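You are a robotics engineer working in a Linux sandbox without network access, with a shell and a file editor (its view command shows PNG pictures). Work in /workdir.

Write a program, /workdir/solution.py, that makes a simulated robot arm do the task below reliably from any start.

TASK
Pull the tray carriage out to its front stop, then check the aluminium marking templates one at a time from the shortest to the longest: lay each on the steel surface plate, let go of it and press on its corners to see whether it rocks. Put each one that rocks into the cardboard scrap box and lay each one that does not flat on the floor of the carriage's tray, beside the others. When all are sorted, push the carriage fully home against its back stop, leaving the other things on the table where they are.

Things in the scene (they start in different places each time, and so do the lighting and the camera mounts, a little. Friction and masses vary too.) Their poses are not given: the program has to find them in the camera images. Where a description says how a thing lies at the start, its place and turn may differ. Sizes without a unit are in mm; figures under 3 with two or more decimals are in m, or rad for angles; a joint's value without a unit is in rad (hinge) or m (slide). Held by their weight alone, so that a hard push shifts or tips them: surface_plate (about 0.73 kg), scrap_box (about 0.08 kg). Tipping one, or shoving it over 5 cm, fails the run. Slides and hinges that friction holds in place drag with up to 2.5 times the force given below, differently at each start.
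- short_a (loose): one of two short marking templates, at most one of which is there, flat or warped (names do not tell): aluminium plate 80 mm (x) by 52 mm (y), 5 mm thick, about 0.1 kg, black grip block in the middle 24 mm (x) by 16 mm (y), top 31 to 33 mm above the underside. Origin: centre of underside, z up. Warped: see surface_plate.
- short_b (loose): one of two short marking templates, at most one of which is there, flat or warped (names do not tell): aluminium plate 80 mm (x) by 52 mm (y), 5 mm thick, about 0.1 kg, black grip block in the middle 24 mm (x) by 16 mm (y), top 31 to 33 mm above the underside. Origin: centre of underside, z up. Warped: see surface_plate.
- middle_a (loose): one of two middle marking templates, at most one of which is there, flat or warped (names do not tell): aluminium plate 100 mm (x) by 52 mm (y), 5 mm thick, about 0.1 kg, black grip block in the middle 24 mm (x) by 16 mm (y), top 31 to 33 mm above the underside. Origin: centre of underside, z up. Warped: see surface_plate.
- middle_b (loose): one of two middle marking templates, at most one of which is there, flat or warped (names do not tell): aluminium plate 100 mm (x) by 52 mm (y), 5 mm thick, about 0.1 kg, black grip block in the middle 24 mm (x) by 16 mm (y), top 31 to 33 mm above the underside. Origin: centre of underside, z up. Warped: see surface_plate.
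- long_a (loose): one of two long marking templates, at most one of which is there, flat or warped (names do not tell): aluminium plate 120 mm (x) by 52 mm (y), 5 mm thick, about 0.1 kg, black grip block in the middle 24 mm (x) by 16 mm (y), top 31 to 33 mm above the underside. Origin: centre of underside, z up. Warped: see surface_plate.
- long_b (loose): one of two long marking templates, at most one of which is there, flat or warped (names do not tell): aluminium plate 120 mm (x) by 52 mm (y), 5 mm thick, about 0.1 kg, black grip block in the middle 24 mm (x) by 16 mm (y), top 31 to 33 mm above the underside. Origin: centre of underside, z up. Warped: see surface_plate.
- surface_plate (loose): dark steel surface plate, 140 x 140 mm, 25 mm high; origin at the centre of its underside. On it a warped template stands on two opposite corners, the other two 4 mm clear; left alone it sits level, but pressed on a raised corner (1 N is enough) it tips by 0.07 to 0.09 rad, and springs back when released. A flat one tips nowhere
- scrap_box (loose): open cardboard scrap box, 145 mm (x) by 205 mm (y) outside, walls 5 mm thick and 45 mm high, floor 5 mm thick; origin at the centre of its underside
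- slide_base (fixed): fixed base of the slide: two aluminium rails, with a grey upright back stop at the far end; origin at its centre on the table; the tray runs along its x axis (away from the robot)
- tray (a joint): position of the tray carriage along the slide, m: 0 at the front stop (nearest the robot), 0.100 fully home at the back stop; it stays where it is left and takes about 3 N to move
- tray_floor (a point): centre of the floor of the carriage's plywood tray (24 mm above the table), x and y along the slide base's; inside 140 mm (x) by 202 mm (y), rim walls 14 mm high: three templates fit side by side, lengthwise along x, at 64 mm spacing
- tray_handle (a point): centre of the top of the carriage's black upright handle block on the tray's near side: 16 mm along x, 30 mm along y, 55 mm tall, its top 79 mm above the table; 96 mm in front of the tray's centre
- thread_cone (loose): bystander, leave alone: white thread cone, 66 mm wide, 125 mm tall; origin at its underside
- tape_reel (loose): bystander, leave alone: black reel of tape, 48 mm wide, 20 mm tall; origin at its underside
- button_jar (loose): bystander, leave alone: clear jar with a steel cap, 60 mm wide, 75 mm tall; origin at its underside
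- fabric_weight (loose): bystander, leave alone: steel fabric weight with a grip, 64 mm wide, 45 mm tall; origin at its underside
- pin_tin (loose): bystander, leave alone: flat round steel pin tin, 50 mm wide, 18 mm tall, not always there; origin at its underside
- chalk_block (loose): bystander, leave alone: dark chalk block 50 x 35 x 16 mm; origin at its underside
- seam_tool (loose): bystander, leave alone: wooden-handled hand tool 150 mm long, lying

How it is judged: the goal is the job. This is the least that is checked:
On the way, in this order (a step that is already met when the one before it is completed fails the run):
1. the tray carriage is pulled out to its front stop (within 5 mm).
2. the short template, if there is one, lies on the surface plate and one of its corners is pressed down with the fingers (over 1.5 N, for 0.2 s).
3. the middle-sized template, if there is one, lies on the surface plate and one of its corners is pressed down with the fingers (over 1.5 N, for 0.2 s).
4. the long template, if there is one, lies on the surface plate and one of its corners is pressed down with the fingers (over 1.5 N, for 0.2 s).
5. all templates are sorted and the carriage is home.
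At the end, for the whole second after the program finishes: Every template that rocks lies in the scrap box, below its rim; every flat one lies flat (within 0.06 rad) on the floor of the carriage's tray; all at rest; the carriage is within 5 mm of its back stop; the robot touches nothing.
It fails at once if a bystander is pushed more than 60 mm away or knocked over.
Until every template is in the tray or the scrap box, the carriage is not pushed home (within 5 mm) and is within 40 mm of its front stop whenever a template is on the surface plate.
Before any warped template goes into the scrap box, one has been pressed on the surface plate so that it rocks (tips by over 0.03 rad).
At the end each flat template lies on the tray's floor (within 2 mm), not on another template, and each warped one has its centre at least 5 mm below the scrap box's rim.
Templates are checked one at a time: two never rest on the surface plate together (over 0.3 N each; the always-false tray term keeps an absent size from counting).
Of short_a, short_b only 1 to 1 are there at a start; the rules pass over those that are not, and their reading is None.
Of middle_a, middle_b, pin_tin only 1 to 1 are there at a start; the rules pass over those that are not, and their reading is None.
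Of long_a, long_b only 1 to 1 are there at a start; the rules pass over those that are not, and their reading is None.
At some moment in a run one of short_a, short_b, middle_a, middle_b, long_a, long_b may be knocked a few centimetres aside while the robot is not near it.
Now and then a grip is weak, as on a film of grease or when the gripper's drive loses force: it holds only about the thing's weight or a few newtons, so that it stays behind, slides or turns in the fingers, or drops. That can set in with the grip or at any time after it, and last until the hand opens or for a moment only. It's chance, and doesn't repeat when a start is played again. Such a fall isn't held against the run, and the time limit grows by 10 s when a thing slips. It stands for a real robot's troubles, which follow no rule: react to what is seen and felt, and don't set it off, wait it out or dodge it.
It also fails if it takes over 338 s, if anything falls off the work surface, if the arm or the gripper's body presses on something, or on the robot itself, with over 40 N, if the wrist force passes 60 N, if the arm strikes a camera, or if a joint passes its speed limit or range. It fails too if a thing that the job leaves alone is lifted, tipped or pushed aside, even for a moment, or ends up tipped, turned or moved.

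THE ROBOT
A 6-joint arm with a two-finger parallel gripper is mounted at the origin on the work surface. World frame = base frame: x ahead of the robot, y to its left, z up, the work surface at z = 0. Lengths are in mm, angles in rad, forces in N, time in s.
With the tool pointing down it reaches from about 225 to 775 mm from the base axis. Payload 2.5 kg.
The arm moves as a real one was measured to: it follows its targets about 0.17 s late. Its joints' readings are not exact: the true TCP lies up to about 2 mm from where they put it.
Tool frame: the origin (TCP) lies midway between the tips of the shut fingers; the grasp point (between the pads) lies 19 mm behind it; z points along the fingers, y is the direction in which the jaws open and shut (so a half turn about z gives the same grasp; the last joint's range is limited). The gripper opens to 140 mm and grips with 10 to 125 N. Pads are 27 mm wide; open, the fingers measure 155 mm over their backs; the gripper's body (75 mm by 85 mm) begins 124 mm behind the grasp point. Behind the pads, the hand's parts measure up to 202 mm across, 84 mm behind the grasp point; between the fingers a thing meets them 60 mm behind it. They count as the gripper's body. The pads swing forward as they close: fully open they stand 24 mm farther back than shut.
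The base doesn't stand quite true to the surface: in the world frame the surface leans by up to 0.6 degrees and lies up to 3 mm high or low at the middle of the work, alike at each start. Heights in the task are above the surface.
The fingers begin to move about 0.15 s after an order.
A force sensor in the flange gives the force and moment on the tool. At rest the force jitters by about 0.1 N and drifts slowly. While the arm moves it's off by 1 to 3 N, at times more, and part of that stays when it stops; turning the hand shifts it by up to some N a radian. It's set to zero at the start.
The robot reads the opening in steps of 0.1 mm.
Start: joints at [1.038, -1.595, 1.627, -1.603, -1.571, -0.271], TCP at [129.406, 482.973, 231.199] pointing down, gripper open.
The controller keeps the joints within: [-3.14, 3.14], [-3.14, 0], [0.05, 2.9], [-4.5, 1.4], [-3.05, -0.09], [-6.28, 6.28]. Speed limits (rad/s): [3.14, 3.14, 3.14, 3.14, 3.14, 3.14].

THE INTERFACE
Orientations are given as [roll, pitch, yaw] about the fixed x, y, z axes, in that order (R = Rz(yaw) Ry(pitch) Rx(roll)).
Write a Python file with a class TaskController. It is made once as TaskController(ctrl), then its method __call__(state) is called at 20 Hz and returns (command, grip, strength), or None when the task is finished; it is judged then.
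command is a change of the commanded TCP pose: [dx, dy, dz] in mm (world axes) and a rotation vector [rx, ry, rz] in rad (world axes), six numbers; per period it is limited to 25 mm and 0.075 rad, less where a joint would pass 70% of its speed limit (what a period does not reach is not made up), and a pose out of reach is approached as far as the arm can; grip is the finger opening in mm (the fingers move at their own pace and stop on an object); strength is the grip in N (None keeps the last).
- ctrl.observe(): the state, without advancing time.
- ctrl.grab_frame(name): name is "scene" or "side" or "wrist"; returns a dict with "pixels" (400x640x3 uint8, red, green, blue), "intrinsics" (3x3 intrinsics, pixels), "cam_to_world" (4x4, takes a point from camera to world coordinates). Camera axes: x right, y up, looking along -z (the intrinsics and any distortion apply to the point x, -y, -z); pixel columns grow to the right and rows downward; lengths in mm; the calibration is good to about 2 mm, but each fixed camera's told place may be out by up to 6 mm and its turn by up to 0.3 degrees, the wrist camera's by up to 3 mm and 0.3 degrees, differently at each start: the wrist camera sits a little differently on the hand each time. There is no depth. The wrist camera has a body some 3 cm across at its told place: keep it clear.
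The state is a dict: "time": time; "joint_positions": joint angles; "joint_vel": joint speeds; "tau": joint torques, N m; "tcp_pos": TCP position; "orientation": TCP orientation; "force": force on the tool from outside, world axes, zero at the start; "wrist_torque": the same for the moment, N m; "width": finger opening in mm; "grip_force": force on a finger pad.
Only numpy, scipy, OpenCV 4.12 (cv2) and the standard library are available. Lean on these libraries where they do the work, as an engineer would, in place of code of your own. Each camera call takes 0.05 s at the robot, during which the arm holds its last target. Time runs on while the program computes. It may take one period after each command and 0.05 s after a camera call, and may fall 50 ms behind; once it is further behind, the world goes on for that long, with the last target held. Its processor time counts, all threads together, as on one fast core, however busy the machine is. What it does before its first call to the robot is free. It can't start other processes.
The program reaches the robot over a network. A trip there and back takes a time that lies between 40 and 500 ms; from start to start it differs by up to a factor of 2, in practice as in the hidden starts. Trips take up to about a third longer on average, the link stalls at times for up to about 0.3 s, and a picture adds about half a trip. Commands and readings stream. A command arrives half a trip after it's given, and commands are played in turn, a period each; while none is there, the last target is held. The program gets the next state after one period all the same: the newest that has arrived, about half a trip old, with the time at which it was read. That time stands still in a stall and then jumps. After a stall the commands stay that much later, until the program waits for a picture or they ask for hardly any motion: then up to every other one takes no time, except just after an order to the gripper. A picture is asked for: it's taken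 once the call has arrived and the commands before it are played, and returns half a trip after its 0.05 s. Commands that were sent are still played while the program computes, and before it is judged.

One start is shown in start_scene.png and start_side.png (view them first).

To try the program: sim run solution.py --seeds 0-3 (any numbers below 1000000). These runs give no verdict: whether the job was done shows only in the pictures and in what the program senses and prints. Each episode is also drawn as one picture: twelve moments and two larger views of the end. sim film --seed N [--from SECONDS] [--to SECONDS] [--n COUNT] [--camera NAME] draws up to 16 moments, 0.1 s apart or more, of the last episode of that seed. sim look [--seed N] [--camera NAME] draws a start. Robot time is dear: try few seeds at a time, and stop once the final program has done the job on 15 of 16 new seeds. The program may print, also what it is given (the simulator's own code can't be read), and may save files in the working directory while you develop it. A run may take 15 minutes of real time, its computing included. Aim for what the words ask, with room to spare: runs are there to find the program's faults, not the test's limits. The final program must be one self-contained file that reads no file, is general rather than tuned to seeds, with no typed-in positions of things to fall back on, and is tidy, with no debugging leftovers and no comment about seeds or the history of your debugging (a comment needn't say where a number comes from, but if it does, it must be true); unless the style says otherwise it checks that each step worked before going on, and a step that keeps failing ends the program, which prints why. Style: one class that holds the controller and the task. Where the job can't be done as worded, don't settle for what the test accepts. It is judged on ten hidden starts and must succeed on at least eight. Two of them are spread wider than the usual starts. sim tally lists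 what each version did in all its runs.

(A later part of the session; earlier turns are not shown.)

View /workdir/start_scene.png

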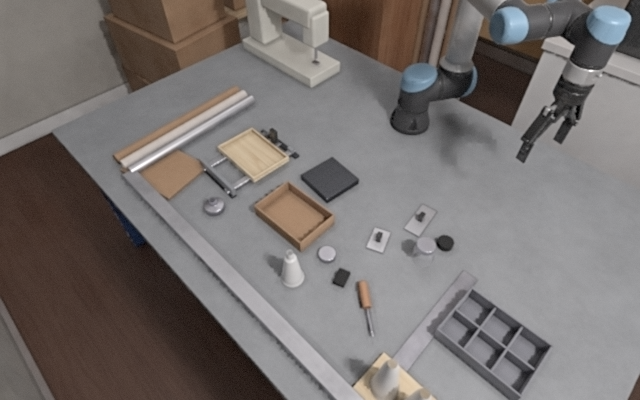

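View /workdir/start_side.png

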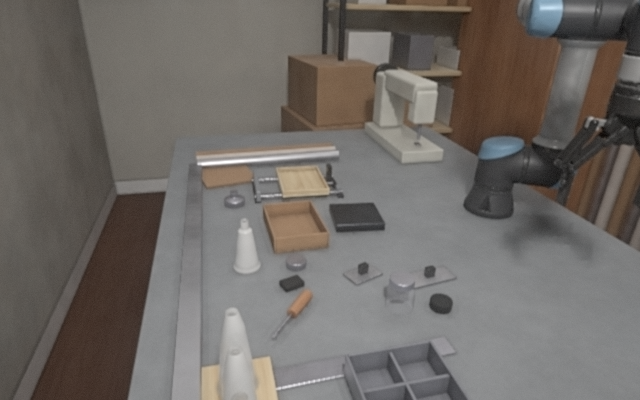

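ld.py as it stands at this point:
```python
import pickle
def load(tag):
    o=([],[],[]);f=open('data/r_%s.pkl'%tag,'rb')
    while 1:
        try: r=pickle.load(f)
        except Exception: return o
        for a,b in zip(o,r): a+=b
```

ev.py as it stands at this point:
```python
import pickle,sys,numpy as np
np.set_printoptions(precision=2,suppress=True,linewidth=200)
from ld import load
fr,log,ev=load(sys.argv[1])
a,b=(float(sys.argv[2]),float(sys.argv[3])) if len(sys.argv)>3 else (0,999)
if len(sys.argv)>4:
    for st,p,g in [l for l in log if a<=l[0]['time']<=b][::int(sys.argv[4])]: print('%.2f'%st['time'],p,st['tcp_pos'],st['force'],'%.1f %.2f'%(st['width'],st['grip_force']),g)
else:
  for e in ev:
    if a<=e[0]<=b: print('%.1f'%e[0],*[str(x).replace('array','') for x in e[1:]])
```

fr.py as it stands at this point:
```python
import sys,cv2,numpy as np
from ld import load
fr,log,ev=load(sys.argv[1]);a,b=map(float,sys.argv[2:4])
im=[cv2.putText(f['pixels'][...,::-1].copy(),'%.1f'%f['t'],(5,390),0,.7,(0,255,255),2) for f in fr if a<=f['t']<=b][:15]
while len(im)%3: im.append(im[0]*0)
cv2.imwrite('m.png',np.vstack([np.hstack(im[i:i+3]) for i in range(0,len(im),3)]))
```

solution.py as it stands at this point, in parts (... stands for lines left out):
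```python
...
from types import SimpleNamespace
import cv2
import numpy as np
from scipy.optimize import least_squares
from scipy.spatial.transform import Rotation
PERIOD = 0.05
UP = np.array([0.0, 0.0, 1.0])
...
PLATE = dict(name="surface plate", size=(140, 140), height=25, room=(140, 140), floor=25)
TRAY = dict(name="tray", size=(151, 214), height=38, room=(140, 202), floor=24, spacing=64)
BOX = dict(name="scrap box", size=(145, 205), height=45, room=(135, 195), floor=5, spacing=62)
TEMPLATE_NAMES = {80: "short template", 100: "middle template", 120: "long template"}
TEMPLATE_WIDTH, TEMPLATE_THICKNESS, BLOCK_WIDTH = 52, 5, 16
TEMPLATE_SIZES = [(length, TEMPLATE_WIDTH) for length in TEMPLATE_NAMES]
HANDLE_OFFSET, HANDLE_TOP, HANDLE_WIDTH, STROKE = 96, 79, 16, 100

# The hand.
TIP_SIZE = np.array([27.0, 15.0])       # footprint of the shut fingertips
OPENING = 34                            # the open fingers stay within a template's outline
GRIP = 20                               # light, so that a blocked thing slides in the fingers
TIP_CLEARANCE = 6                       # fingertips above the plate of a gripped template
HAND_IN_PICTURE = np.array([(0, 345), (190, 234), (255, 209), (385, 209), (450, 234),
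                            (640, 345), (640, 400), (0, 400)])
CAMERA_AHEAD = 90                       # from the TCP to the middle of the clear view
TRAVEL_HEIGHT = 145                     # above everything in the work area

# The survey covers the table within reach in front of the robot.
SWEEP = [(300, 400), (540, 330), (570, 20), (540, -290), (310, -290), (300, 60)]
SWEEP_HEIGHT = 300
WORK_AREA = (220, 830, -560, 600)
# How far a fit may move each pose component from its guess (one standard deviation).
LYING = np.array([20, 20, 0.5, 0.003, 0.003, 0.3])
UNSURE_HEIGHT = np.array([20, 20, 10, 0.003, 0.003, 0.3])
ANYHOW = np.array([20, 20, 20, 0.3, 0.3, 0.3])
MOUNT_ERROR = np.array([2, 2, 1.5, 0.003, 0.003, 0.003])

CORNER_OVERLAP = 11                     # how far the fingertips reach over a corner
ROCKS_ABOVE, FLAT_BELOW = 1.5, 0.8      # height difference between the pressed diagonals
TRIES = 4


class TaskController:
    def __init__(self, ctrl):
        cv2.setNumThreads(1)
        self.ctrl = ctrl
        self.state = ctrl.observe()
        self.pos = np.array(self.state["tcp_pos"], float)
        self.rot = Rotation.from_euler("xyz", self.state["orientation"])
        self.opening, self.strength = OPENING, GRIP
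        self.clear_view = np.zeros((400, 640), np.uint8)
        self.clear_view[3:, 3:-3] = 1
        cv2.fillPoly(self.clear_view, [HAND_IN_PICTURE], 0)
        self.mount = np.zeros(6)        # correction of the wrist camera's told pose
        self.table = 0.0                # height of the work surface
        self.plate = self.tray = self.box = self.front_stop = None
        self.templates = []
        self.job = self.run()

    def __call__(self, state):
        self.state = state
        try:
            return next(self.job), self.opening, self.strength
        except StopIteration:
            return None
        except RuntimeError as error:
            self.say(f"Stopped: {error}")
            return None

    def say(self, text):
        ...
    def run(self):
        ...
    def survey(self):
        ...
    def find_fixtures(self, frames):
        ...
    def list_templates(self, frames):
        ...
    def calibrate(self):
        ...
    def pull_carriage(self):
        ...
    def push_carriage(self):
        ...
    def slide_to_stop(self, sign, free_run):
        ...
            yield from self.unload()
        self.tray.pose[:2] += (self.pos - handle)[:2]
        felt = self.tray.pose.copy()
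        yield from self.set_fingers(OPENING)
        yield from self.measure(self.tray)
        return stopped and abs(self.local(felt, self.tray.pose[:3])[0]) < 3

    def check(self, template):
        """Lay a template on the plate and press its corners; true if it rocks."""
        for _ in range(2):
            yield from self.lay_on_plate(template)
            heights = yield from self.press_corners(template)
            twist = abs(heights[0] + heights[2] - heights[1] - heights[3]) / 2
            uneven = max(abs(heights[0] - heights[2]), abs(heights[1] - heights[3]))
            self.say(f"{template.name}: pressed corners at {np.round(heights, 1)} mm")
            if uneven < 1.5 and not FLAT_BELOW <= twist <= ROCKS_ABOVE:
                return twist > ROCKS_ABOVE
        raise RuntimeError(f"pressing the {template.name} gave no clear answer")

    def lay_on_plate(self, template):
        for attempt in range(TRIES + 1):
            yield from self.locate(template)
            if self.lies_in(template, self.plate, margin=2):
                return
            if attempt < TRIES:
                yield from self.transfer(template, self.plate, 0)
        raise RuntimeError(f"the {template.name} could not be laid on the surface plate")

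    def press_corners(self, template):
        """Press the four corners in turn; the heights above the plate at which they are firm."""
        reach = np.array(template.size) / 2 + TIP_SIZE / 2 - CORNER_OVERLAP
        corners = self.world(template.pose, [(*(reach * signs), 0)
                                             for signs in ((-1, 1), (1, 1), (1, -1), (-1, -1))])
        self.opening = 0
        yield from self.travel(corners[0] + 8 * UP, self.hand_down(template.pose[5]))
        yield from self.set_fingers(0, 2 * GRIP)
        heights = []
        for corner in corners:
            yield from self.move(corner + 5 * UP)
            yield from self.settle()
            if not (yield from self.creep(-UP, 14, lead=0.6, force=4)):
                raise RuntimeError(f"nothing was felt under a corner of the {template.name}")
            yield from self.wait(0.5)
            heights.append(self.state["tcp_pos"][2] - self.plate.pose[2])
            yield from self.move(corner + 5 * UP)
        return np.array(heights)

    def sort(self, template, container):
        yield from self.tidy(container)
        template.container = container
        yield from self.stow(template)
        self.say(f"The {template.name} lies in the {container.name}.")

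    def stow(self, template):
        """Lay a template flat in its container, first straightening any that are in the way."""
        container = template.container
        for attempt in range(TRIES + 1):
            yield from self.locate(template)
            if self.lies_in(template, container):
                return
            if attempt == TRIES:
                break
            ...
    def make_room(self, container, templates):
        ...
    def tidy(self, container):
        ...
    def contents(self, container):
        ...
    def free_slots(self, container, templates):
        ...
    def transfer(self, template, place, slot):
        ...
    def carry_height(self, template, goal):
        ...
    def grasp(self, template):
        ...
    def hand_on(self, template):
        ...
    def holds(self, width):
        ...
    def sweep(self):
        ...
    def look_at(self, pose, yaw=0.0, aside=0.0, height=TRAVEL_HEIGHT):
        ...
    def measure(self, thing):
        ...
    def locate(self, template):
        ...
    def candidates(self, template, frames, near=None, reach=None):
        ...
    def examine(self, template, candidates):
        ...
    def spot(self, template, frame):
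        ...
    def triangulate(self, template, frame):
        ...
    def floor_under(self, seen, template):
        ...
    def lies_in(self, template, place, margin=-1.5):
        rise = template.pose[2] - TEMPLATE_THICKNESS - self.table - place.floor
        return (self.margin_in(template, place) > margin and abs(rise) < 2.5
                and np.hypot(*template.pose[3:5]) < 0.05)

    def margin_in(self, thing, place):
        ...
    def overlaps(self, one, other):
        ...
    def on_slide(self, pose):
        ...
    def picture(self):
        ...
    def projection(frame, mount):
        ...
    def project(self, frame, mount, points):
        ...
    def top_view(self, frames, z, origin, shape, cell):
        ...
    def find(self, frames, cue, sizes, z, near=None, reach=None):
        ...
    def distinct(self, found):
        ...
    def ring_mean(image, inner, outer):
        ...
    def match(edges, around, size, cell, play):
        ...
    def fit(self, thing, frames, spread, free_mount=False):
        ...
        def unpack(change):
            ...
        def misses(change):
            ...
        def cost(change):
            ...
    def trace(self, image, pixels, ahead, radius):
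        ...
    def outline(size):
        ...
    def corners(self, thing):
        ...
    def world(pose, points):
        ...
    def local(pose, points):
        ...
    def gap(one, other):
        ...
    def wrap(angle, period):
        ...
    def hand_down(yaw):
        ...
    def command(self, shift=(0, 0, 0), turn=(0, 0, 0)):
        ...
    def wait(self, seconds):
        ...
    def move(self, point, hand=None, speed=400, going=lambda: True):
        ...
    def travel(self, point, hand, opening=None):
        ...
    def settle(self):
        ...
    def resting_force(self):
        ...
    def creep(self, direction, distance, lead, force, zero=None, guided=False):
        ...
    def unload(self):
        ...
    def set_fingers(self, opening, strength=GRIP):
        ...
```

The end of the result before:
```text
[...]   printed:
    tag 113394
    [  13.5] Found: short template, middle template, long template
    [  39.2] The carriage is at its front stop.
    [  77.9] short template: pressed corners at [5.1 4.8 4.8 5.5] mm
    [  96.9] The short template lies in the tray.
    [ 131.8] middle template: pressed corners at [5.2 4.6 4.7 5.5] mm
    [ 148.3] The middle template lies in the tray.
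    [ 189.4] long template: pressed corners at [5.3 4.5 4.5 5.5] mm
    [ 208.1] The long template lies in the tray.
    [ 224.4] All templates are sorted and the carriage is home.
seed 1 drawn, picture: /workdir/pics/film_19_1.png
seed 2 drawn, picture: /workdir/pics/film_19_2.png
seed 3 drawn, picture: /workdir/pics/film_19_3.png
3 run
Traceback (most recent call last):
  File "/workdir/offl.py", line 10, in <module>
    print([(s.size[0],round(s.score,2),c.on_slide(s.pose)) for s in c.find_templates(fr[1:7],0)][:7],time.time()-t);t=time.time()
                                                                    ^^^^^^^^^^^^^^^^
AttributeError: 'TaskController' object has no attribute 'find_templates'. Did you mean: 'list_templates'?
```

```bash
cd /workdir; cat > pr.py <<'E'
from ld import load
import sys,numpy as np
np.set_printoptions(precision=2,suppress=True,linewidth=220)
for tag in sys.argv[1:]:
  fr,log,ev=load(tag)
  for e in ev:
    if e[1]=='creep' and e[2]==0.6:
        L=[l[0] for l in log if e[0]<=l[0]['time']<=e[0]+e[4]+.6]
        z=np.array([l['tcp_pos'][2] for l in L]);g=np.array([l['grip_force'] for l in L]);f=np.array([l['force'][2] for l in L]);f-=f[:4].mean()
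        i=np.argmax(g>0);print(tag,'%.1f'%e[0],'first %.2f low %.2f peak %.1f'%(z[i],z.min(),f.max()),g[i:i+8])
E
python3 pr.py 111795 113470 113394; sim film --seed 1 --from 53 --to 73 --n 16 --camera side
```

View /workdir/pics/film_19_1.png

```text
111795 55.6 first 32.23 low 31.58 peak 7.8 [0.04 0.18 0.39 0.69 1.03 1.42 1.85 2.31]
111795 60.1 first 34.99 low 31.23 peak 7.5 [0.   0.01 0.02 0.03 0.03 0.04 0.04 0.04]
111795 64.6 first 31.82 low 31.10 peak 7.1 [0.05 0.19 0.3  0.45 0.62 0.84 1.17 1.61]
111795 69.4 first 35.50 low 31.82 peak 8.0 [0.01 0.01 0.02 0.03 0.03 0.04 0.04 0.04]
111795 111.4 first 31.69 low 31.52 peak 10.1 [1.11 1.65 2.49 3.04 3.78 4.23 4.47 4.59]
111795 116.0 first 30.97 low 30.79 peak 8.0 [0.25 1.1  1.69 2.31 2.97 3.32 3.38 3.38]
111795 120.7 first 30.96 low 30.82 peak 8.8 [0.63 1.45 1.93 2.6  3.07 3.46 3.68 3.8 ]
111795 125.7 first 31.69 low 31.55 peak 9.3 [1.19 1.71 2.61 3.31 3.81 4.21 4.36 4.47]
111795 166.5 first 32.47 low 31.67 peak 9.0 [0.02 0.07 0.24 0.35 0.53 0.75 1.13 1.61]
111795 171.0 first 34.86 low 30.94 peak 7.6 [0.   0.01 0.02 0.03 0.04 0.04 0.04 0.05]
111795 175.8 first 31.68 low 30.88 peak 7.3 [0.04 0.18 0.27 0.33 0.4  0.5  0.73 1.07]
111795 181.1 first 35.74 low 31.83 peak 8.2 [0.   0.01 0.02 0.02 0.02 0.02 0.03 0.04]
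113470 64.6 first 32.27 low 31.55 peak 7.3 [0.   0.07 0.28 0.49 0.74 1.01 1.47 1.8 ]
113470 69.2 first 34.93 low 31.30 peak 7.5 [0.01 0.02 0.03 0.03 0.04 0.04 0.05 0.05]
113470 74.0 first 31.95 low 31.21 peak 7.3 [0.03 0.15 0.26 0.37 0.49 0.65 0.89 1.18]
113470 79.1 first 35.60 low 31.86 peak 7.6 [0.   0.01 0.02 0.03 0.03 0.04 0.04 0.05]
113470 119.1 first 32.39 low 31.65 peak 7.7 [0.03 0.14 0.32 0.5  0.65 0.94 1.32 1.62]
113470 123.8 first 34.81 low 30.96 peak 7.1 [0.01 0.02 0.02 0.03 0.04 0.05 0.05 0.05]
113470 129.1 first 31.74 low 30.95 peak 7.4 [0.07 0.18 0.3  0.36 0.44 0.55 0.69 1.1 ]
113470 134.2 first 35.81 low 31.87 peak 8.2 [0.   0.01 0.02 0.03 0.04 0.04 0.05 0.05]
113394 60.2 first 32.93 low 32.22 peak 8.2 [0.02 0.11 0.3  0.48 0.81 1.12 1.62 2.06]
113394 64.7 first 35.62 low 31.89 peak 8.1 [0.   0.01 0.02 0.03 0.03 0.04 0.04 0.04]
113394 69.6 first 32.62 low 31.86 peak 7.9 [0.01 0.15 0.22 0.38 0.5  0.72 0.98 1.35]
113394 74.5 first 36.31 low 32.57 peak 8.3 [0.   0.01 0.02 0.02 0.03 0.04 0.04 0.04]
113394 113.7 first 33.01 low 32.30 peak 8.4 [0.05 0.2  0.37 0.56 0.81 1.18 1.56 1.96]
113394 118.5 first 35.52 low 31.72 peak 7.6 [0.01 0.02 0.03 0.04 0.04 0.05 0.05 0.05]
113394 123.6 first 32.53 low 31.74 peak 8.1 [0.03 0.15 0.28 0.39 0.5  0.67 0.95 1.37]
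113394 128.6 first 36.44 low 32.56 peak 8.8 [0.   0.01 0.02 0.03 0.04 0.04 0.05 0.05]
113394 171.4 first 33.15 low 32.35 peak 9.1 [0.02 0.19 0.31 0.44 0.61 0.94 1.46 1.92]
113394 176.2 first 35.51 low 31.58 peak 8.0 [0.   0.01 0.02 0.03 0.04 0.04 0.04 0.04]
113394 181.0 first 32.49 low 31.61 peak 7.7 [0.   0.06 0.18 0.26 0.32 0.41 0.52 0.82]
113394 186.2 first 36.55 low 32.59 peak 8.7 [0.   0.01 0.02 0.03 0.03 0.04 0.04 0.04]
picture: /workdir/pics/part_1_1.png
```

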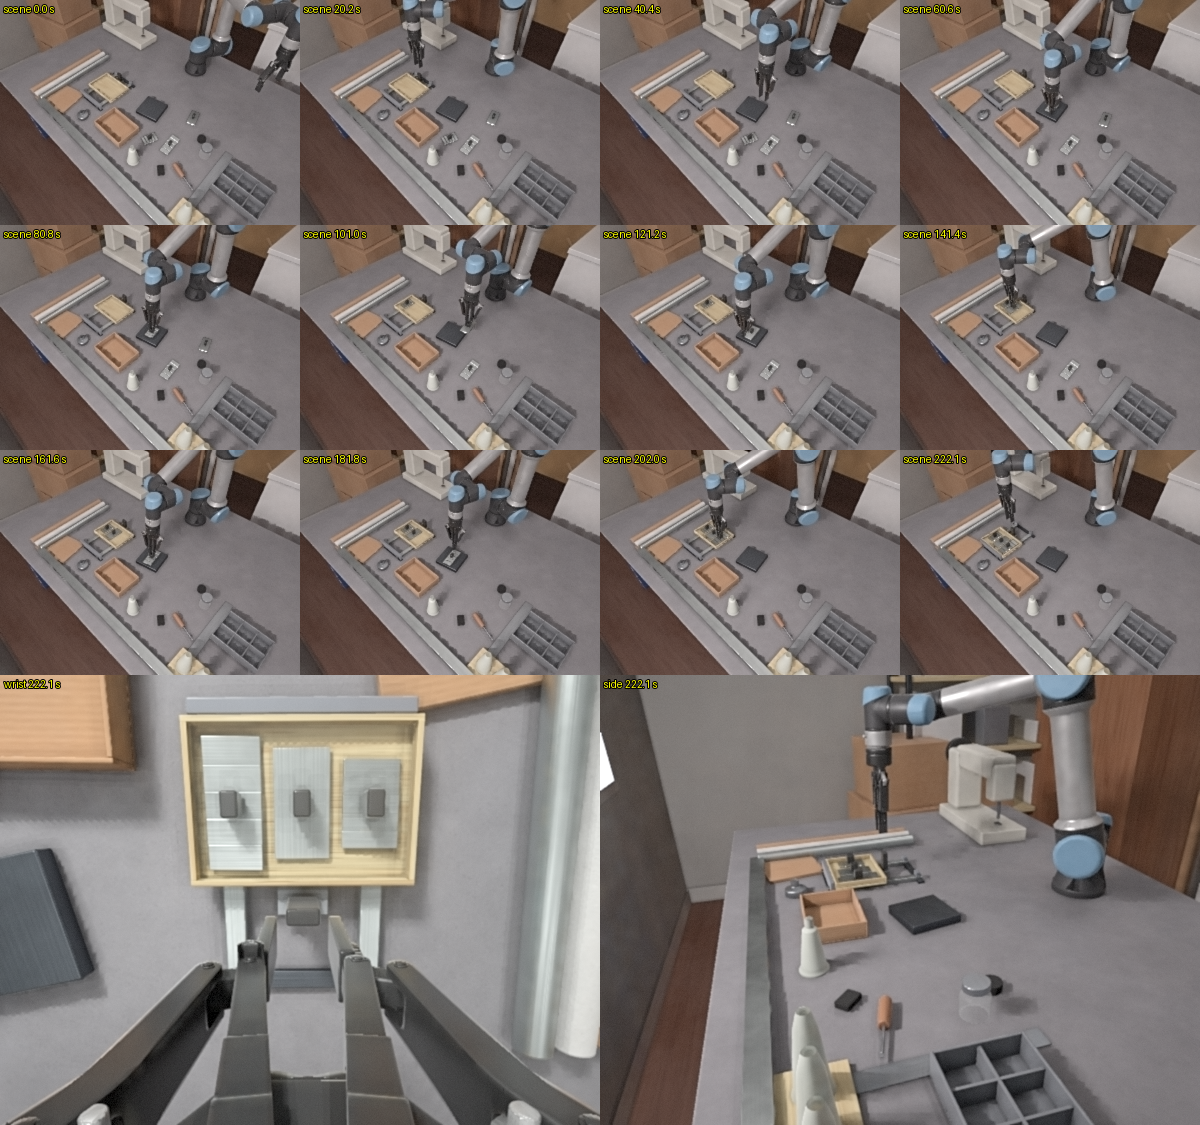

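```bash
cd /workdir; python3 ev.py 111795 58.6 63.6 3 | cut -c1-120; python3 - <<'E'
s=open('solution.py').read()
def cut(a,b,new):
    global s
    i=s.index(a);j=s.index(b,i);s=s[:i]+new+s[j:]
def rep(a,b):
    global s
    assert s.count(a)==1,(a,s.count(a));s=s.replace(a,b)
cut("    def check(self","    def lay_on_plate",'''    def check(self, template):
        """Lay a template on the plate and press its corners; true if it rocks."""
        for _ in range(2):
            yield from self.lay_on_plate(template)
            gives, heights = yield from self.press_corners(template)
            self.say(f"The corners of the {template.name} give {np.round(gives, 1)} mm.")
            if np.abs(heights - TEMPLATE_THICKNESS).max() > 2.5:
                continue                                # a finger missed the template
            if max(gives[0::2].min(), gives[1::2].min()) > ROCKS_ABOVE:
                return True
            if gives.max() < FLAT_BELOW:
                return False
        raise RuntimeError(f"pressing the {template.name} gave no clear answer")

''')
cut("    def press_corners","    def sort(self",'''    def press_corners(self, template):
        """Press the four corners in turn.

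        Returns how far each gave way from the first touch until it was firm, and its height above
        the plate then. A raised corner sinks under almost no force until it meets the plate.
        """
        reach = np.array(template.size) / 2 + TIP_SIZE / 2 - CORNER_OVERLAP
        starts = self.world(template.pose, [(*(reach * signs), 0)
                                            for signs in ((-1, 1), (1, 1), (1, -1), (-1, -1))])
        starts[:, 2] = self.plate.pose[2] + TEMPLATE_THICKNESS + 8
        yield from self.travel(starts[0], self.hand_down(template.pose[5]), opening=0)
        yield from self.set_fingers(0, 2 * GRIP)
        gives, heights = [], []
        for start in starts:
            yield from self.move(start)
            yield from self.settle()
            zero = yield from self.resting_force()
            self.first_touch = None
            if not ((yield from self.creep(-UP, 6, lead=1.5, force=4, zero=zero))
                    or (yield from self.creep(-UP, 9, lead=0.6, force=4, zero=zero))):
                raise RuntimeError(f"nothing was felt under a corner of the {template.name}")
            yield from self.wait(0.5)
            firm = self.state["tcp_pos"][2]
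            gives.append(np.nan if self.first_touch is None else self.first_touch - firm)
            heights.append(firm - self.plate.pose[2])
            yield from self.move(start)
        return np.array(gives), np.array(heights)

''')
rep('''        self.state = state
        try:''','''        self.state = state
        if self.first_touch is None and state["grip_force"] > TOUCH:
            self.first_touch = state["tcp_pos"][2]
        try:''')
rep('''        self.plate = self.tray = self.box = self.front''','''        self.first_touch = None         # TCP height at which the pads first felt something
        self.plate = self.tray = self.box = self.front''')
rep("ROCKS_ABOVE, FLAT_BELOW = 1.5, 0.8      # height difference between the pressed diagonals","TOUCH = 0.015                           # the pads read no force at all until they touch\nROCKS_ABOVE, FLAT_BELOW = 1.8, 1.0      # how far a pressed corner gives way")
rep("TIP_CLEARANCE = 6 ","TIP_CLEARANCE = 7 ")
rep("lead=2.5","lead=3")
rep('''        return (self.margin_in(template, place) > margin and abs(rise) < 2.5
                and np.hypot(*template.pose[3:5]) < 0.05)''','''        return (self.margin_in(template, place) > margin and -3 < rise < 4
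                and np.hypot(*template.pose[3:5]) < 0.05
                and not any(self.overlaps(template, t) for t in self.templates if t is not template))''')
open('solution.py','w').write(s)
E
cat solution.py devtail.py > dev.py; sim run dev.py --seeds 0,4,9,12
```

```text
58.62 [441.09  55.53  31.22] [441.38  55.45  31.6 ] [-5.2   0.51  7.33] -0.0 3.47 0
58.77 [441.09  55.53  31.22] [441.39  55.46  31.59] [-5.01  0.67  7.66] -0.0 3.58 0
58.93 [441.09  55.53  36.36] [441.39  55.46  31.59] [-5.01  0.57  7.54] -0.0 3.60 0
59.08 [454.08  58.28  36.36] [441.07  55.53  32.66] [-4.    0.01 -0.35] -0.0 0.00 0
59.23 [482.67  64.32  36.36] [443.33  56.02  35.46] [-5.57 -0.45 -0.08] -0.0 0.00 0
59.38 [511.25  70.37  36.36] [458.68  59.15  36.46] [-5.68 -0.8   0.55] -0.0 0.00 0
59.53 [524.25  73.12  36.36] [485.26  64.61  36.76] [-3.58  0.02  0.09] -0.0 0.00 0
59.68 [524.25  73.12  36.36] [510.28  69.93  36.61] [-3.29  0.89  0.12] -0.0 0.00 0
59.83 [524.25  73.12  36.36] [521.13  72.38  36.33] [-3.24 -0.19 -0.39] -0.0 0.00 0
59.98 [524.25  73.12  36.36] [523.75  73.    36.32] [-3.87 -0.59 -0.02] -0.0 0.00 0
60.13 [524.25  73.12  36.36] [524.15  73.1   36.34] [-4.08 -0.5  -0.18] -0.0 0.00 0
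60.28 [524.25  73.12  36.21] [524.23  73.12  36.36] [-4.05 -0.43  0.08] -0.0 0.00 0
60.43 [524.25  73.12  35.76] [524.25  73.11  36.36] [-3.96 -0.14 -0.17] -0.0 0.00 0
60.58 [524.25  73.12  35.55] [524.25  73.12  36.15] [-3.96 -0.69 -0.32] -0.0 0.00 0
60.73 [524.25  73.12  35.19] [524.23  73.12  35.79] [-3.84 -0.31 -0.33] -0.0 0.00 0
60.88 [524.25  73.12  34.9 ] [524.25  73.11  35.5 ] [-4.1  -0.46 -0.4 ] -0.0 0.00 0
61.03 [524.25  73.12  34.59] [524.25  73.12  35.19] [-3.85 -0.18 -0.07] -0.0 0.00 0
61.17 [524.25  73.12  34.3 ] [524.25  73.11  34.9 ] [-3.89 -0.66 -0.06] -0.0 0.01 0
61.33 [524.25  73.12  34.  ] [524.25  73.13  34.6 ] [-3.8  -0.48  0.  ] 0.0 0.03 0
61.48 [524.25  73.12  33.69] [524.26  73.13  34.29] [-3.98 -0.45  0.13] 0.0 0.04 0
61.62 [524.25  73.12  33.39] [524.25  73.13  33.99] [-3.66 -0.19  0.4 ] 0.0 0.05 0
61.78 [524.25  73.12  33.06] [524.24  73.13  33.66] [-3.74 -0.54  0.54] 0.0 0.05 0
61.93 [524.25  73.12  32.77] [524.26  73.13  33.37] [-3.82 -0.02  0.34] 0.0 0.05 0
62.08 [524.25  73.12  32.47] [524.26  73.13  33.07] [-3.93 -0.42  0.63] 0.0 0.05 0
62.23 [524.25  73.12  32.17] [524.25  73.13  32.77] [-3.54 -0.17  0.59] 0.0 0.05 0
62.38 [524.25  73.12  31.86] [524.25  73.14  32.46] [-3.72 -0.22  0.65] 0.0 0.06 0
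62.53 [524.25  73.12  31.56] [524.26  73.14  32.16] [-3.46 -0.13  0.72] 0.0 0.06 0
62.67 [524.25  73.12  31.27] [524.25  73.14  31.87] [-3.37 -0.14  0.56] 0.0 0.08 0
62.83 [524.25  73.12  30.97] [524.28  73.13  31.57] [-3.2  -0.17  0.94] 0.0 0.37 0
62.98 [524.25  73.12  30.8 ] [524.34  73.14  31.4 ] [-4.21 -0.25  3.3 ] -0.0 1.57 0
63.12 [524.25  73.12  30.8 ] [524.42  73.12  31.29] [-4.49 -0.19  5.8 ] -0.0 2.72 0
63.28 [524.25  73.12  30.8 ] [524.51  73.09  31.25] [-4.83  0.17  6.92] -0.0 3.34 0
63.43 [524.25  73.12  30.8 ] [524.51  73.09  31.24] [-5.01  0.17  7.05] -0.0 3.45 0
63.58 [524.25  73.12  34.92] [524.5   73.09  31.23] [-5.06 -0.27  7.27] -0.0 3.47 0
seed 0: ran (232.55 s, 1.48 s of it while the program computed)
  peaks (forces smoothed over 0.04 s; joint_speed as a share of its limit): {'wrist_N': 32.17, 'joint_speed': 0.45}
  printed:
    tag 111553
    [  11.4] Found: short template, middle template, long template
    [  41.6] The carriage is at its front stop.
    [  80.0] The corners of the short template give [0.2 0.2 0.1 0.1] mm.
    [ 103.2] The short template lies in the tray.
    [ 140.4] The corners of the middle template give [0.7 3.7 0.7 3.6] mm.
    [ 159.0] The middle template lies in the scrap box.
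    [ 195.6] The corners of the long template give [0.7 3.7 0.8 3.8] mm.
    [ 213.2] The long template lies in the scrap box.
    [ 231.0] All templates are sorted and the carriage is home.
seed 4: ran (224.59 s, 1.72 s of it while the program computed)
  peaks (forces smoothed over 0.04 s; joint_speed as a share of its limit): {'wrist_N': 31.44, 'joint_speed': 0.46}
  printed:
    tag 113150
    [  11.5] Found: short template, middle template, long template
    [  36.7] The carriage is at its front stop.
    [  75.2] The corners of the short template give [0.7 3.5 0.7 3.3] mm.
    [  93.9] The short template lies in the scrap box.
    [ 130.8] The corners of the middle template give [0.2 0.1 0.1 0.2] mm.
    [ 150.6] The middle template lies in the tray.
    [ 188.7] The corners of the long template give [0.8 3.5 0.8 3.5] mm.
    [ 205.7] The long template lies in the scrap box.
    [ 223.0] All templates are sorted and the carriage is home.
seed 9: ran (219.53 s, 1.29 s of it while the program computed)
  peaks (forces smoothed over 0.04 s; joint_speed as a share of its limit): {'wrist_N': 30.72, 'joint_speed': 0.46}
  printed:
    tag 112281
    [  10.7] Found: short template, middle template, long template
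    [  31.9] The carriage is at its front stop.
    [  43.3] The short template slipped from the fingers.
    [  80.3] The corners of the short template give [0.6 3.6 0.7 3.5] mm.
    [  98.7] The short template lies in the scrap box.
    [ 131.2] The corners of the middle template give [0.2 0.1 0.1 0.2] mm.
    [ 147.5] The middle template lies in the tray.
    [ 184.8] The corners of the long template give [0.8 3.7 0.7 3.7] mm.
    [ 201.3] The long template lies in the scrap box.
    [ 218.1] All templates are sorted and the carriage is home.
seed 12: ran (215.78 s, 0.73 s of it while the program computed)
  peaks (forces smoothed over 0.04 s; joint_speed as a share of its limit): {'wrist_N': 33.32, 'joint_speed': 0.46}
  printed:
    tag 112199
    [  11.3] Found: short template, middle template, long template
    [  34.7] The carriage is at its front stop.
    [  73.5] The corners of the short template give [0.2 0.1 0.1 0.2] mm.
    [  91.5] The short template lies in the tray.
    [ 127.1] The corners of the middle template give [0.2 0.2 0.1 0.2] mm.
    [ 144.9] The middle template lies in the tray.
    [ 179.2] The corners of the long template give [0.8 3.7 0.8 3.7] mm.
    [ 196.9] The long template lies in the scrap box.
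    [ 214.3] All templates are sorted and the carriage is home.
seed 0 drawn, picture: /workdir/pics/film_23_0.png
seed 4 drawn, picture: /workdir/pics/film_23_4.png
seed 9 drawn, picture: /workdir/pics/film_23_9.png
seed 12 drawn, picture: /workdir/pics/film_23_12.png
4 run
```

View /workdir/pics/film_23_9.png

```bash
cd /workdir; python3 ev.py 112281 38.5 44 3 | cut -c1-120; for t in 111553 113150 112281 112199; do python3 ev.py $t | grep fit | awk '{print $NF}' | grep -v ']' | sort -n | head -12 | tr '\n' ' '; echo; done; python3 ev.py 113150 36 130| cut -c1-200; python3 fr.py 113150 190 230
```

View /workdir/m.png

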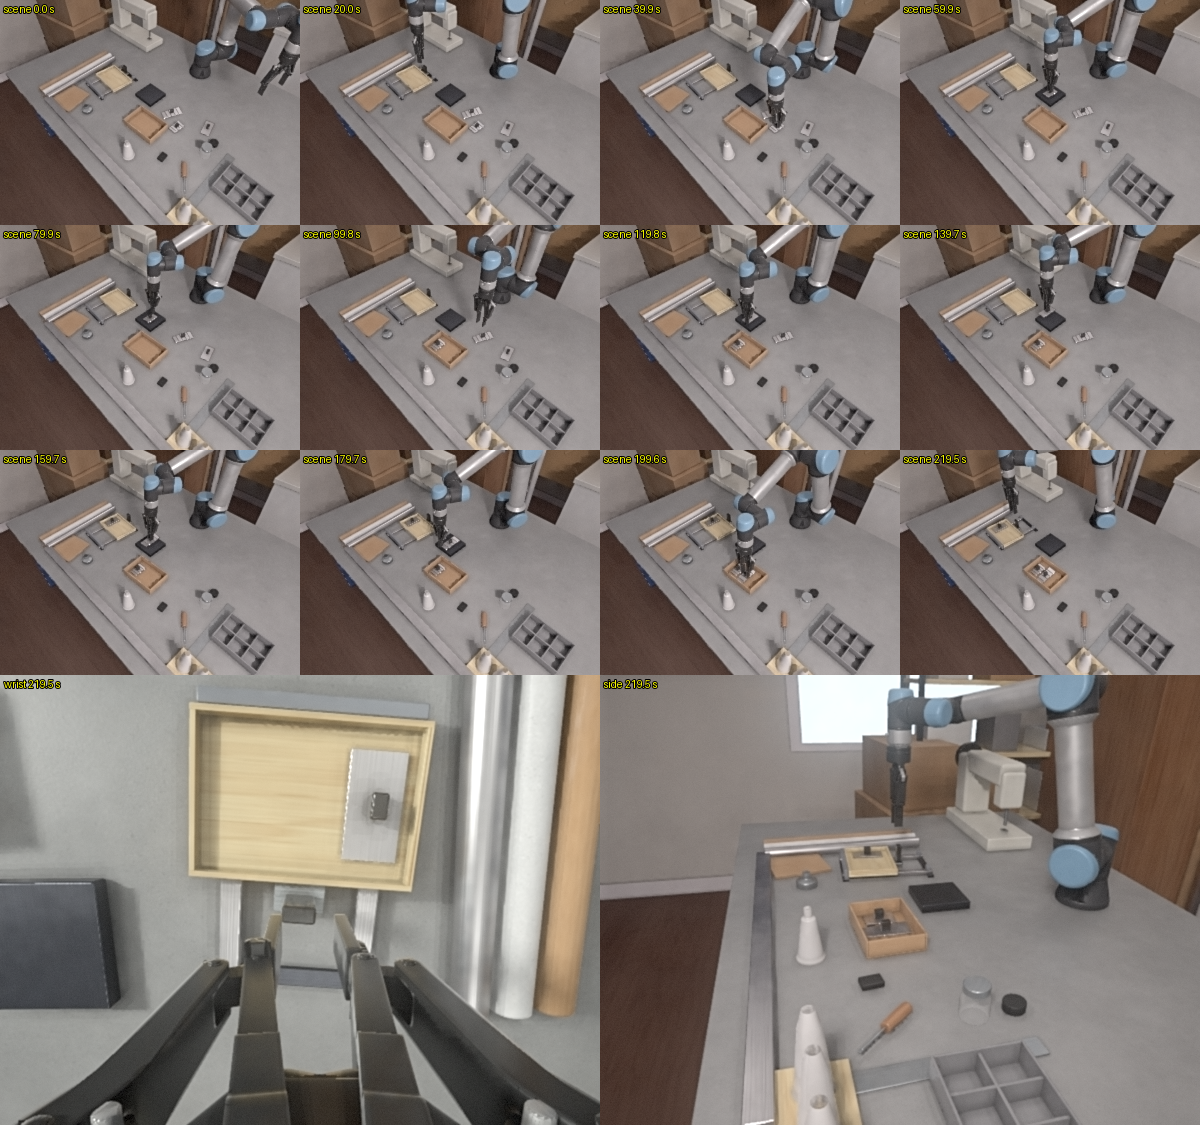

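```text
38.53 [487.98 208.94  35.84] [489.3  208.66  45.68] [-2.12 -2.08  0.18] 34.1 0.00 34
38.68 [487.44 209.05  31.88] [488.56 208.83  40.03] [-1.82 -1.39 -0.28] 34.1 0.00 34
38.83 [487.24 209.1   30.34] [487.87 208.98  35.05] [-1.91 -1.17  0.21] 34.1 0.00 34
38.98 [487.24 209.1   30.34] [487.4  209.06  31.73] [-2.7  -1.61 -0.32] 34.1 0.00 34
39.13 [487.24 209.1   30.34] [487.25 209.11  30.59] [-1.75 -1.38  0.07] 34.1 0.00 34
39.28 [487.24 209.1   30.34] [487.24 209.11  30.39] [-1.87 -1.4   0.11] 34.1 0.00 34
39.43 [487.14 209.12  29.6 ] [487.24 209.12  30.35] [-1.91 -1.36  0.25] 34.1 0.00 34
39.58 [487.06 209.13  29.08] [487.22 209.12  30.07] [-1.88 -1.72  0.1 ] 34.1 0.00 34
39.73 [486.98 209.15  28.49] [487.12 209.14  29.48] [-2.3  -1.44  0.04] 34.1 0.00 34
39.88 [486.91 209.17  27.95] [487.06 209.15  28.94] [-2.15 -1.9   0.12] 34.1 0.00 34
40.03 [486.84 209.18  27.39] [486.98 209.17  28.38] [-2.3  -1.76  0.07] 34.1 0.00 34
40.18 [486.76 209.2   26.83] [486.9  209.19  27.82] [-2.08 -1.92 -0.15] 34.1 0.00 34
40.33 [486.68 209.22  26.27] [486.83 209.19  27.26] [-2.67 -1.83 -0.09] 34.1 0.00 34
40.48 [486.62 209.23  25.77] [486.75 209.22  26.72] [-2.56 -1.56  0.39] 34.1 0.00 34
40.63 [486.55 209.25  25.31] [486.71 209.22  26.3 ] [-1.74 -1.98  0.42] 34.1 0.00 34
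40.78 [486.48 209.26  24.78] [486.63 209.25  25.77] [-1.97 -1.63  0.19] 34.1 0.00 34
40.93 [486.42 209.28  24.29] [486.57 209.27  25.28] [-1.76 -1.96 -0.15] 34.1 0.00 34
41.08 [486.34 209.29  23.75] [486.48 209.28  24.74] [-1.94 -1.89  0.17] 34.1 0.00 34
41.23 [486.28 209.31  23.28] [486.41 209.3   24.27] [-1.88 -2.14  0.03] 34.1 0.00 34
41.38 [486.2  209.32  22.73] [486.34 209.3   23.72] [-2.11 -1.94  0.24] 34.1 0.00 34
41.53 [486.14 209.34  22.24] [486.29 209.32  23.23] [-2.12 -1.85 -0.1 ] 34.1 0.00 34
41.68 [486.07 209.35  21.72] [486.2  209.35  22.71] [-2.52 -1.52 -0.06] 34.1 0.00 34
41.83 [486.   209.37  21.21] [486.13 209.35  22.2 ] [-2.05 -1.42 -0.15] 34.1 0.00 34
41.98 [485.93 209.38  20.7 ] [486.07 209.36  21.69] [-2.48 -1.81 -0.1 ] 34.1 0.00 34
42.13 [485.89 209.39  20.44] [486.   209.38  21.19] [-2.44 -1.74  0.17] 34.1 0.00 34
42.28 [485.89 209.39  20.44] [485.93 209.39  20.7 ] [-2.14 -1.48  0.18] 34.1 0.00 34
42.43 [485.89 209.39  20.44] [485.91 209.4   20.49] [-2.3  -1.62  0.14] 34.1 0.00 0
42.58 [485.89 209.39  20.44] [485.9  209.41  20.44] [-2.47 -1.52  0.11] 31.6 0.00 0
42.73 [485.89 209.39  20.44] [486.01 209.41  20.56] [-2.24 -1.5   1.88] 14.7 22.60 0
42.88 [485.89 209.39  26.48] [485.99 209.41  20.53] [-2.28 -1.7   0.21] 15.2 14.47 0
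43.03 [485.89 209.39  51.7 ] [485.79 209.38  20.93] [-1.82 -1.7  -0.92] 15.6 5.51 0
43.18 [485.89 209.39  83.91] [485.63 209.36  30.79] [-2.3  -1.64 -2.11] 15.6 4.19 0
43.33 [485.89 209.39  93.78] [486.02 209.41  55.24] [-1.94 -0.79 -1.02] 0.0 0.00 34
43.48 [485.89 209.39  93.78] [486.58 209.51  82.74] [-2.41 -1.78  0.63] 0.0 0.00 34
43.63 [485.89 209.39  93.78] [486.18 209.44  91.91] [-2.3  -1.93 -0.19] 26.6 0.00 34
43.78 [485.89 209.39  93.78] [485.96 209.41  93.47] [-1.86 -1.39 -0.27] 34.1 0.00 34
43.93 [485.89 209.39 105.32] [485.9  209.41  93.72] [-1.91 -1.81 -0.61] 34.1 0.00 34
0.82 0.97 1.0 1.0 1.0 1.0 1.0 1.0 1.0 1.0 1.0 1.0 
0.83 0.83 0.83 0.83 0.85 0.85 0.85 0.88 0.88 0.9 0.91 0.91 
0.84 0.89 1.0 1.0 1.0 1.0 1.0 1.0 1.0 1.0 1.0 1.0 
0.89 0.99 1.0 1.0 1.0 1.0 1.0 1.0 1.0 1.0 1.0 1.0 
36.7 fit (151, 214) 1 0.5 [ 521.16 -257.08   39.53    0.      0.     -0.  ] [ 521.68 -256.99   38.78   -0.     -0.     -0.  ] 1.0 
38.6 fit (140, 140) 1 0.5 [481.01 -25.99  26.53   0.     0.    -0.21] [482.05 -27.51  26.    -0.     0.    -0.18] 0.88 
40.3 find block [(80, 0.75, ([573.22, 197.22,   0.42]))]
40.3 fit (80, 52) 1 0.5 [573.22 197.22   5.     0.     0.     0.42] [572.32 197.08   4.95  -0.     0.     0.44] 1.0 
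40.3 fit (80, 52) 1 0.5 [572.32 197.08   6.53  -0.     0.     0.44] [572.32 197.05   6.46  -0.     0.     0.44] 1.0 
42.4 fit (80, 52) 1 0.5 [572.32 197.05   6.53   0.     0.     0.44] [572.68 196.39   6.5   -0.     0.     0.44] 1.0 
42.4 fit (80, 52) 2 20.0 [572.32 197.05   6.53   0.     0.     0.44] [572.68 197.24  10.91  -0.01   0.15   0.43] 1.0 
44.3 creep 1 False 3.4 9.74 [573.62 197.75  18.09]
51.3 creep 4 True 1.4 15.01 [482.16 -27.55  48.52]
55.4 find block [(80, 0.94, ([481.66, -25.9 ,  -0.16]))]
55.4 fit (80, 52) 1 0.5 [481.66 -25.9   31.53   0.     0.    -0.16] [481.9  -26.02  31.51   0.     0.    -0.18] 1.0 
55.4 fit (80, 52) 1 0.5 [481.9  -26.02  31.53   0.     0.    -0.18] [481.89 -26.02  31.51   0.     0.    -0.18] 1.0 
57.9 creep 1.5 False 1.4 5.53 [444.04   3.67  34.  ]
59.3 creep 0.6 True 1.3 1.74 [444.2    3.6   31.79]
62.7 creep 1.5 False 1.5 5.56 [527.7  -11.4   33.97]
64.1 creep 0.6 True 1.5 2.0 [527.87 -11.44  31.53]
67.4 creep 1.5 False 1.3 5.62 [519.72 -55.7   33.91]
68.8 creep 0.6 True 1.3 1.99 [519.9  -55.69  31.54]
72.2 creep 1.5 False 1.4 5.6 [436.06 -40.63  33.92]
73.5 creep 0.6 True 1.0 1.38 [436.22 -40.7   32.15]
77.3 fit (145, 205) 1 0.5 [673.45  -1.55  46.53   0.     0.    -0.05] [672.78  -0.39  45.79   0.     0.    -0.04] 1.0 
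79.0 find block [(80, 0.91, ([483.5 , -26.41,  -0.16]))]
79.0 fit (80, 52) 1 0.5 [483.5  -26.41  31.53   0.     0.    -0.16] [482.45 -26.18  31.51   0.     0.    -0.18] 1.0 
79.0 fit (80, 52) 1 0.5 [482.45 -26.18  31.53   0.     0.    -0.18] [482.45 -26.15  31.51   0.     0.    -0.18] 1.0 
80.9 fit (80, 52) 1 0.5 [482.45 -26.15  31.53   0.     0.    -0.18] [482.45 -26.63  31.62   0.    -0.    -0.17] 1.0 
80.9 fit (80, 52) 2 20.0 [482.45 -26.15  31.53   0.     0.    -0.18] [482.79 -26.3   36.27   0.03   0.14  -0.18] 1.0 
82.9 creep 1 False 3.4 9.77 [483.74 -26.67  43.42]
89.6 creep 4 True 1.5 17.34 [670.73 -62.59  26.19]
93.9 find block [(80, 0.92, ([672.01, -60.74,  -0.05]))]
93.9 fit (80, 52) 1 0.5 [672.01 -60.74  11.53   0.     0.    -0.05] [670.71 -61.28  11.46  -0.     0.    -0.04] 1.0 
93.9 fit (80, 52) 1 0.5 [670.71 -61.28  11.53  -0.     0.    -0.04] [670.68 -61.29  11.46  -0.     0.    -0.04] 1.0 
96.3 find block [(100, 0.8, ([541.22, 337.22,   0.26])), (100, 0.0, ([575.22, 363.22,  -1.52]))]
96.3 fit (100, 52) 1 0.5 [541.22 337.22   5.     0.     0.     0.26] [541.93 336.89   4.88  -0.     0.     0.24] 1.0 
96.3 fit (100, 52) 1 0.5 [541.93 336.89   6.53  -0.     0.     0.24] [541.41 336.76   6.43  -0.     0.     0.24] 0.9 
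98.3 fit (100, 52) 1 0.5 [541.41 336.76   6.53   0.     0.     0.24] [542.61 336.76   6.5   -0.     0.     0.23] 1.0 
98.3 fit (100, 52) 2 20.0 [541.41 336.76   6.53   0.     0.     0.24] [542.71 336.94   8.42   0.     0.14   0.23] 1.0 
104.0 creep 4 False 1.7 20.02 [481.95 -27.46  43.51]
105.7 creep 0.7 True 1.5 2.88 [482.09 -27.52  39.64]
110.1 find block [(100, 0.95, ([483.66, -25.9 ,  -0.16]))]
110.1 fit (100, 52) 1 0.5 [483.66 -25.9   31.53   0.     0.    -0.16] [483.   -26.47  31.42   0.     0.    -0.17] 1.0 
110.1 fit (100, 52) 1 0.5 [483.   -26.47  31.53   0.     0.    -0.17] [482.96 -26.47  31.42   0.     0.    -0.17] 1.0 
112.5 creep 1.5 False 1.4 5.6 [435.1    4.74  33.93]
114.0 creep 0.6 True 1.4 1.85 [435.3    4.71  31.67]
117.4 creep 1.5 False 1.5 5.59 [538.53 -13.36  33.94]
118.9 creep 0.6 True 1.8 2.54 [538.74 -13.42  30.98]
122.5 creep 1.5 False 1.4 5.54 [530.79 -57.67  33.98]
124.0 creep 0.6 True 1.6 2.37 [530.91 -57.71  31.16]
127.6 creep 1.5 False 1.4 5.62 [427.34 -39.57  33.91]
129.0 creep 0.6 True 1.1 1.7 [427.48 -39.66  31.83]
```

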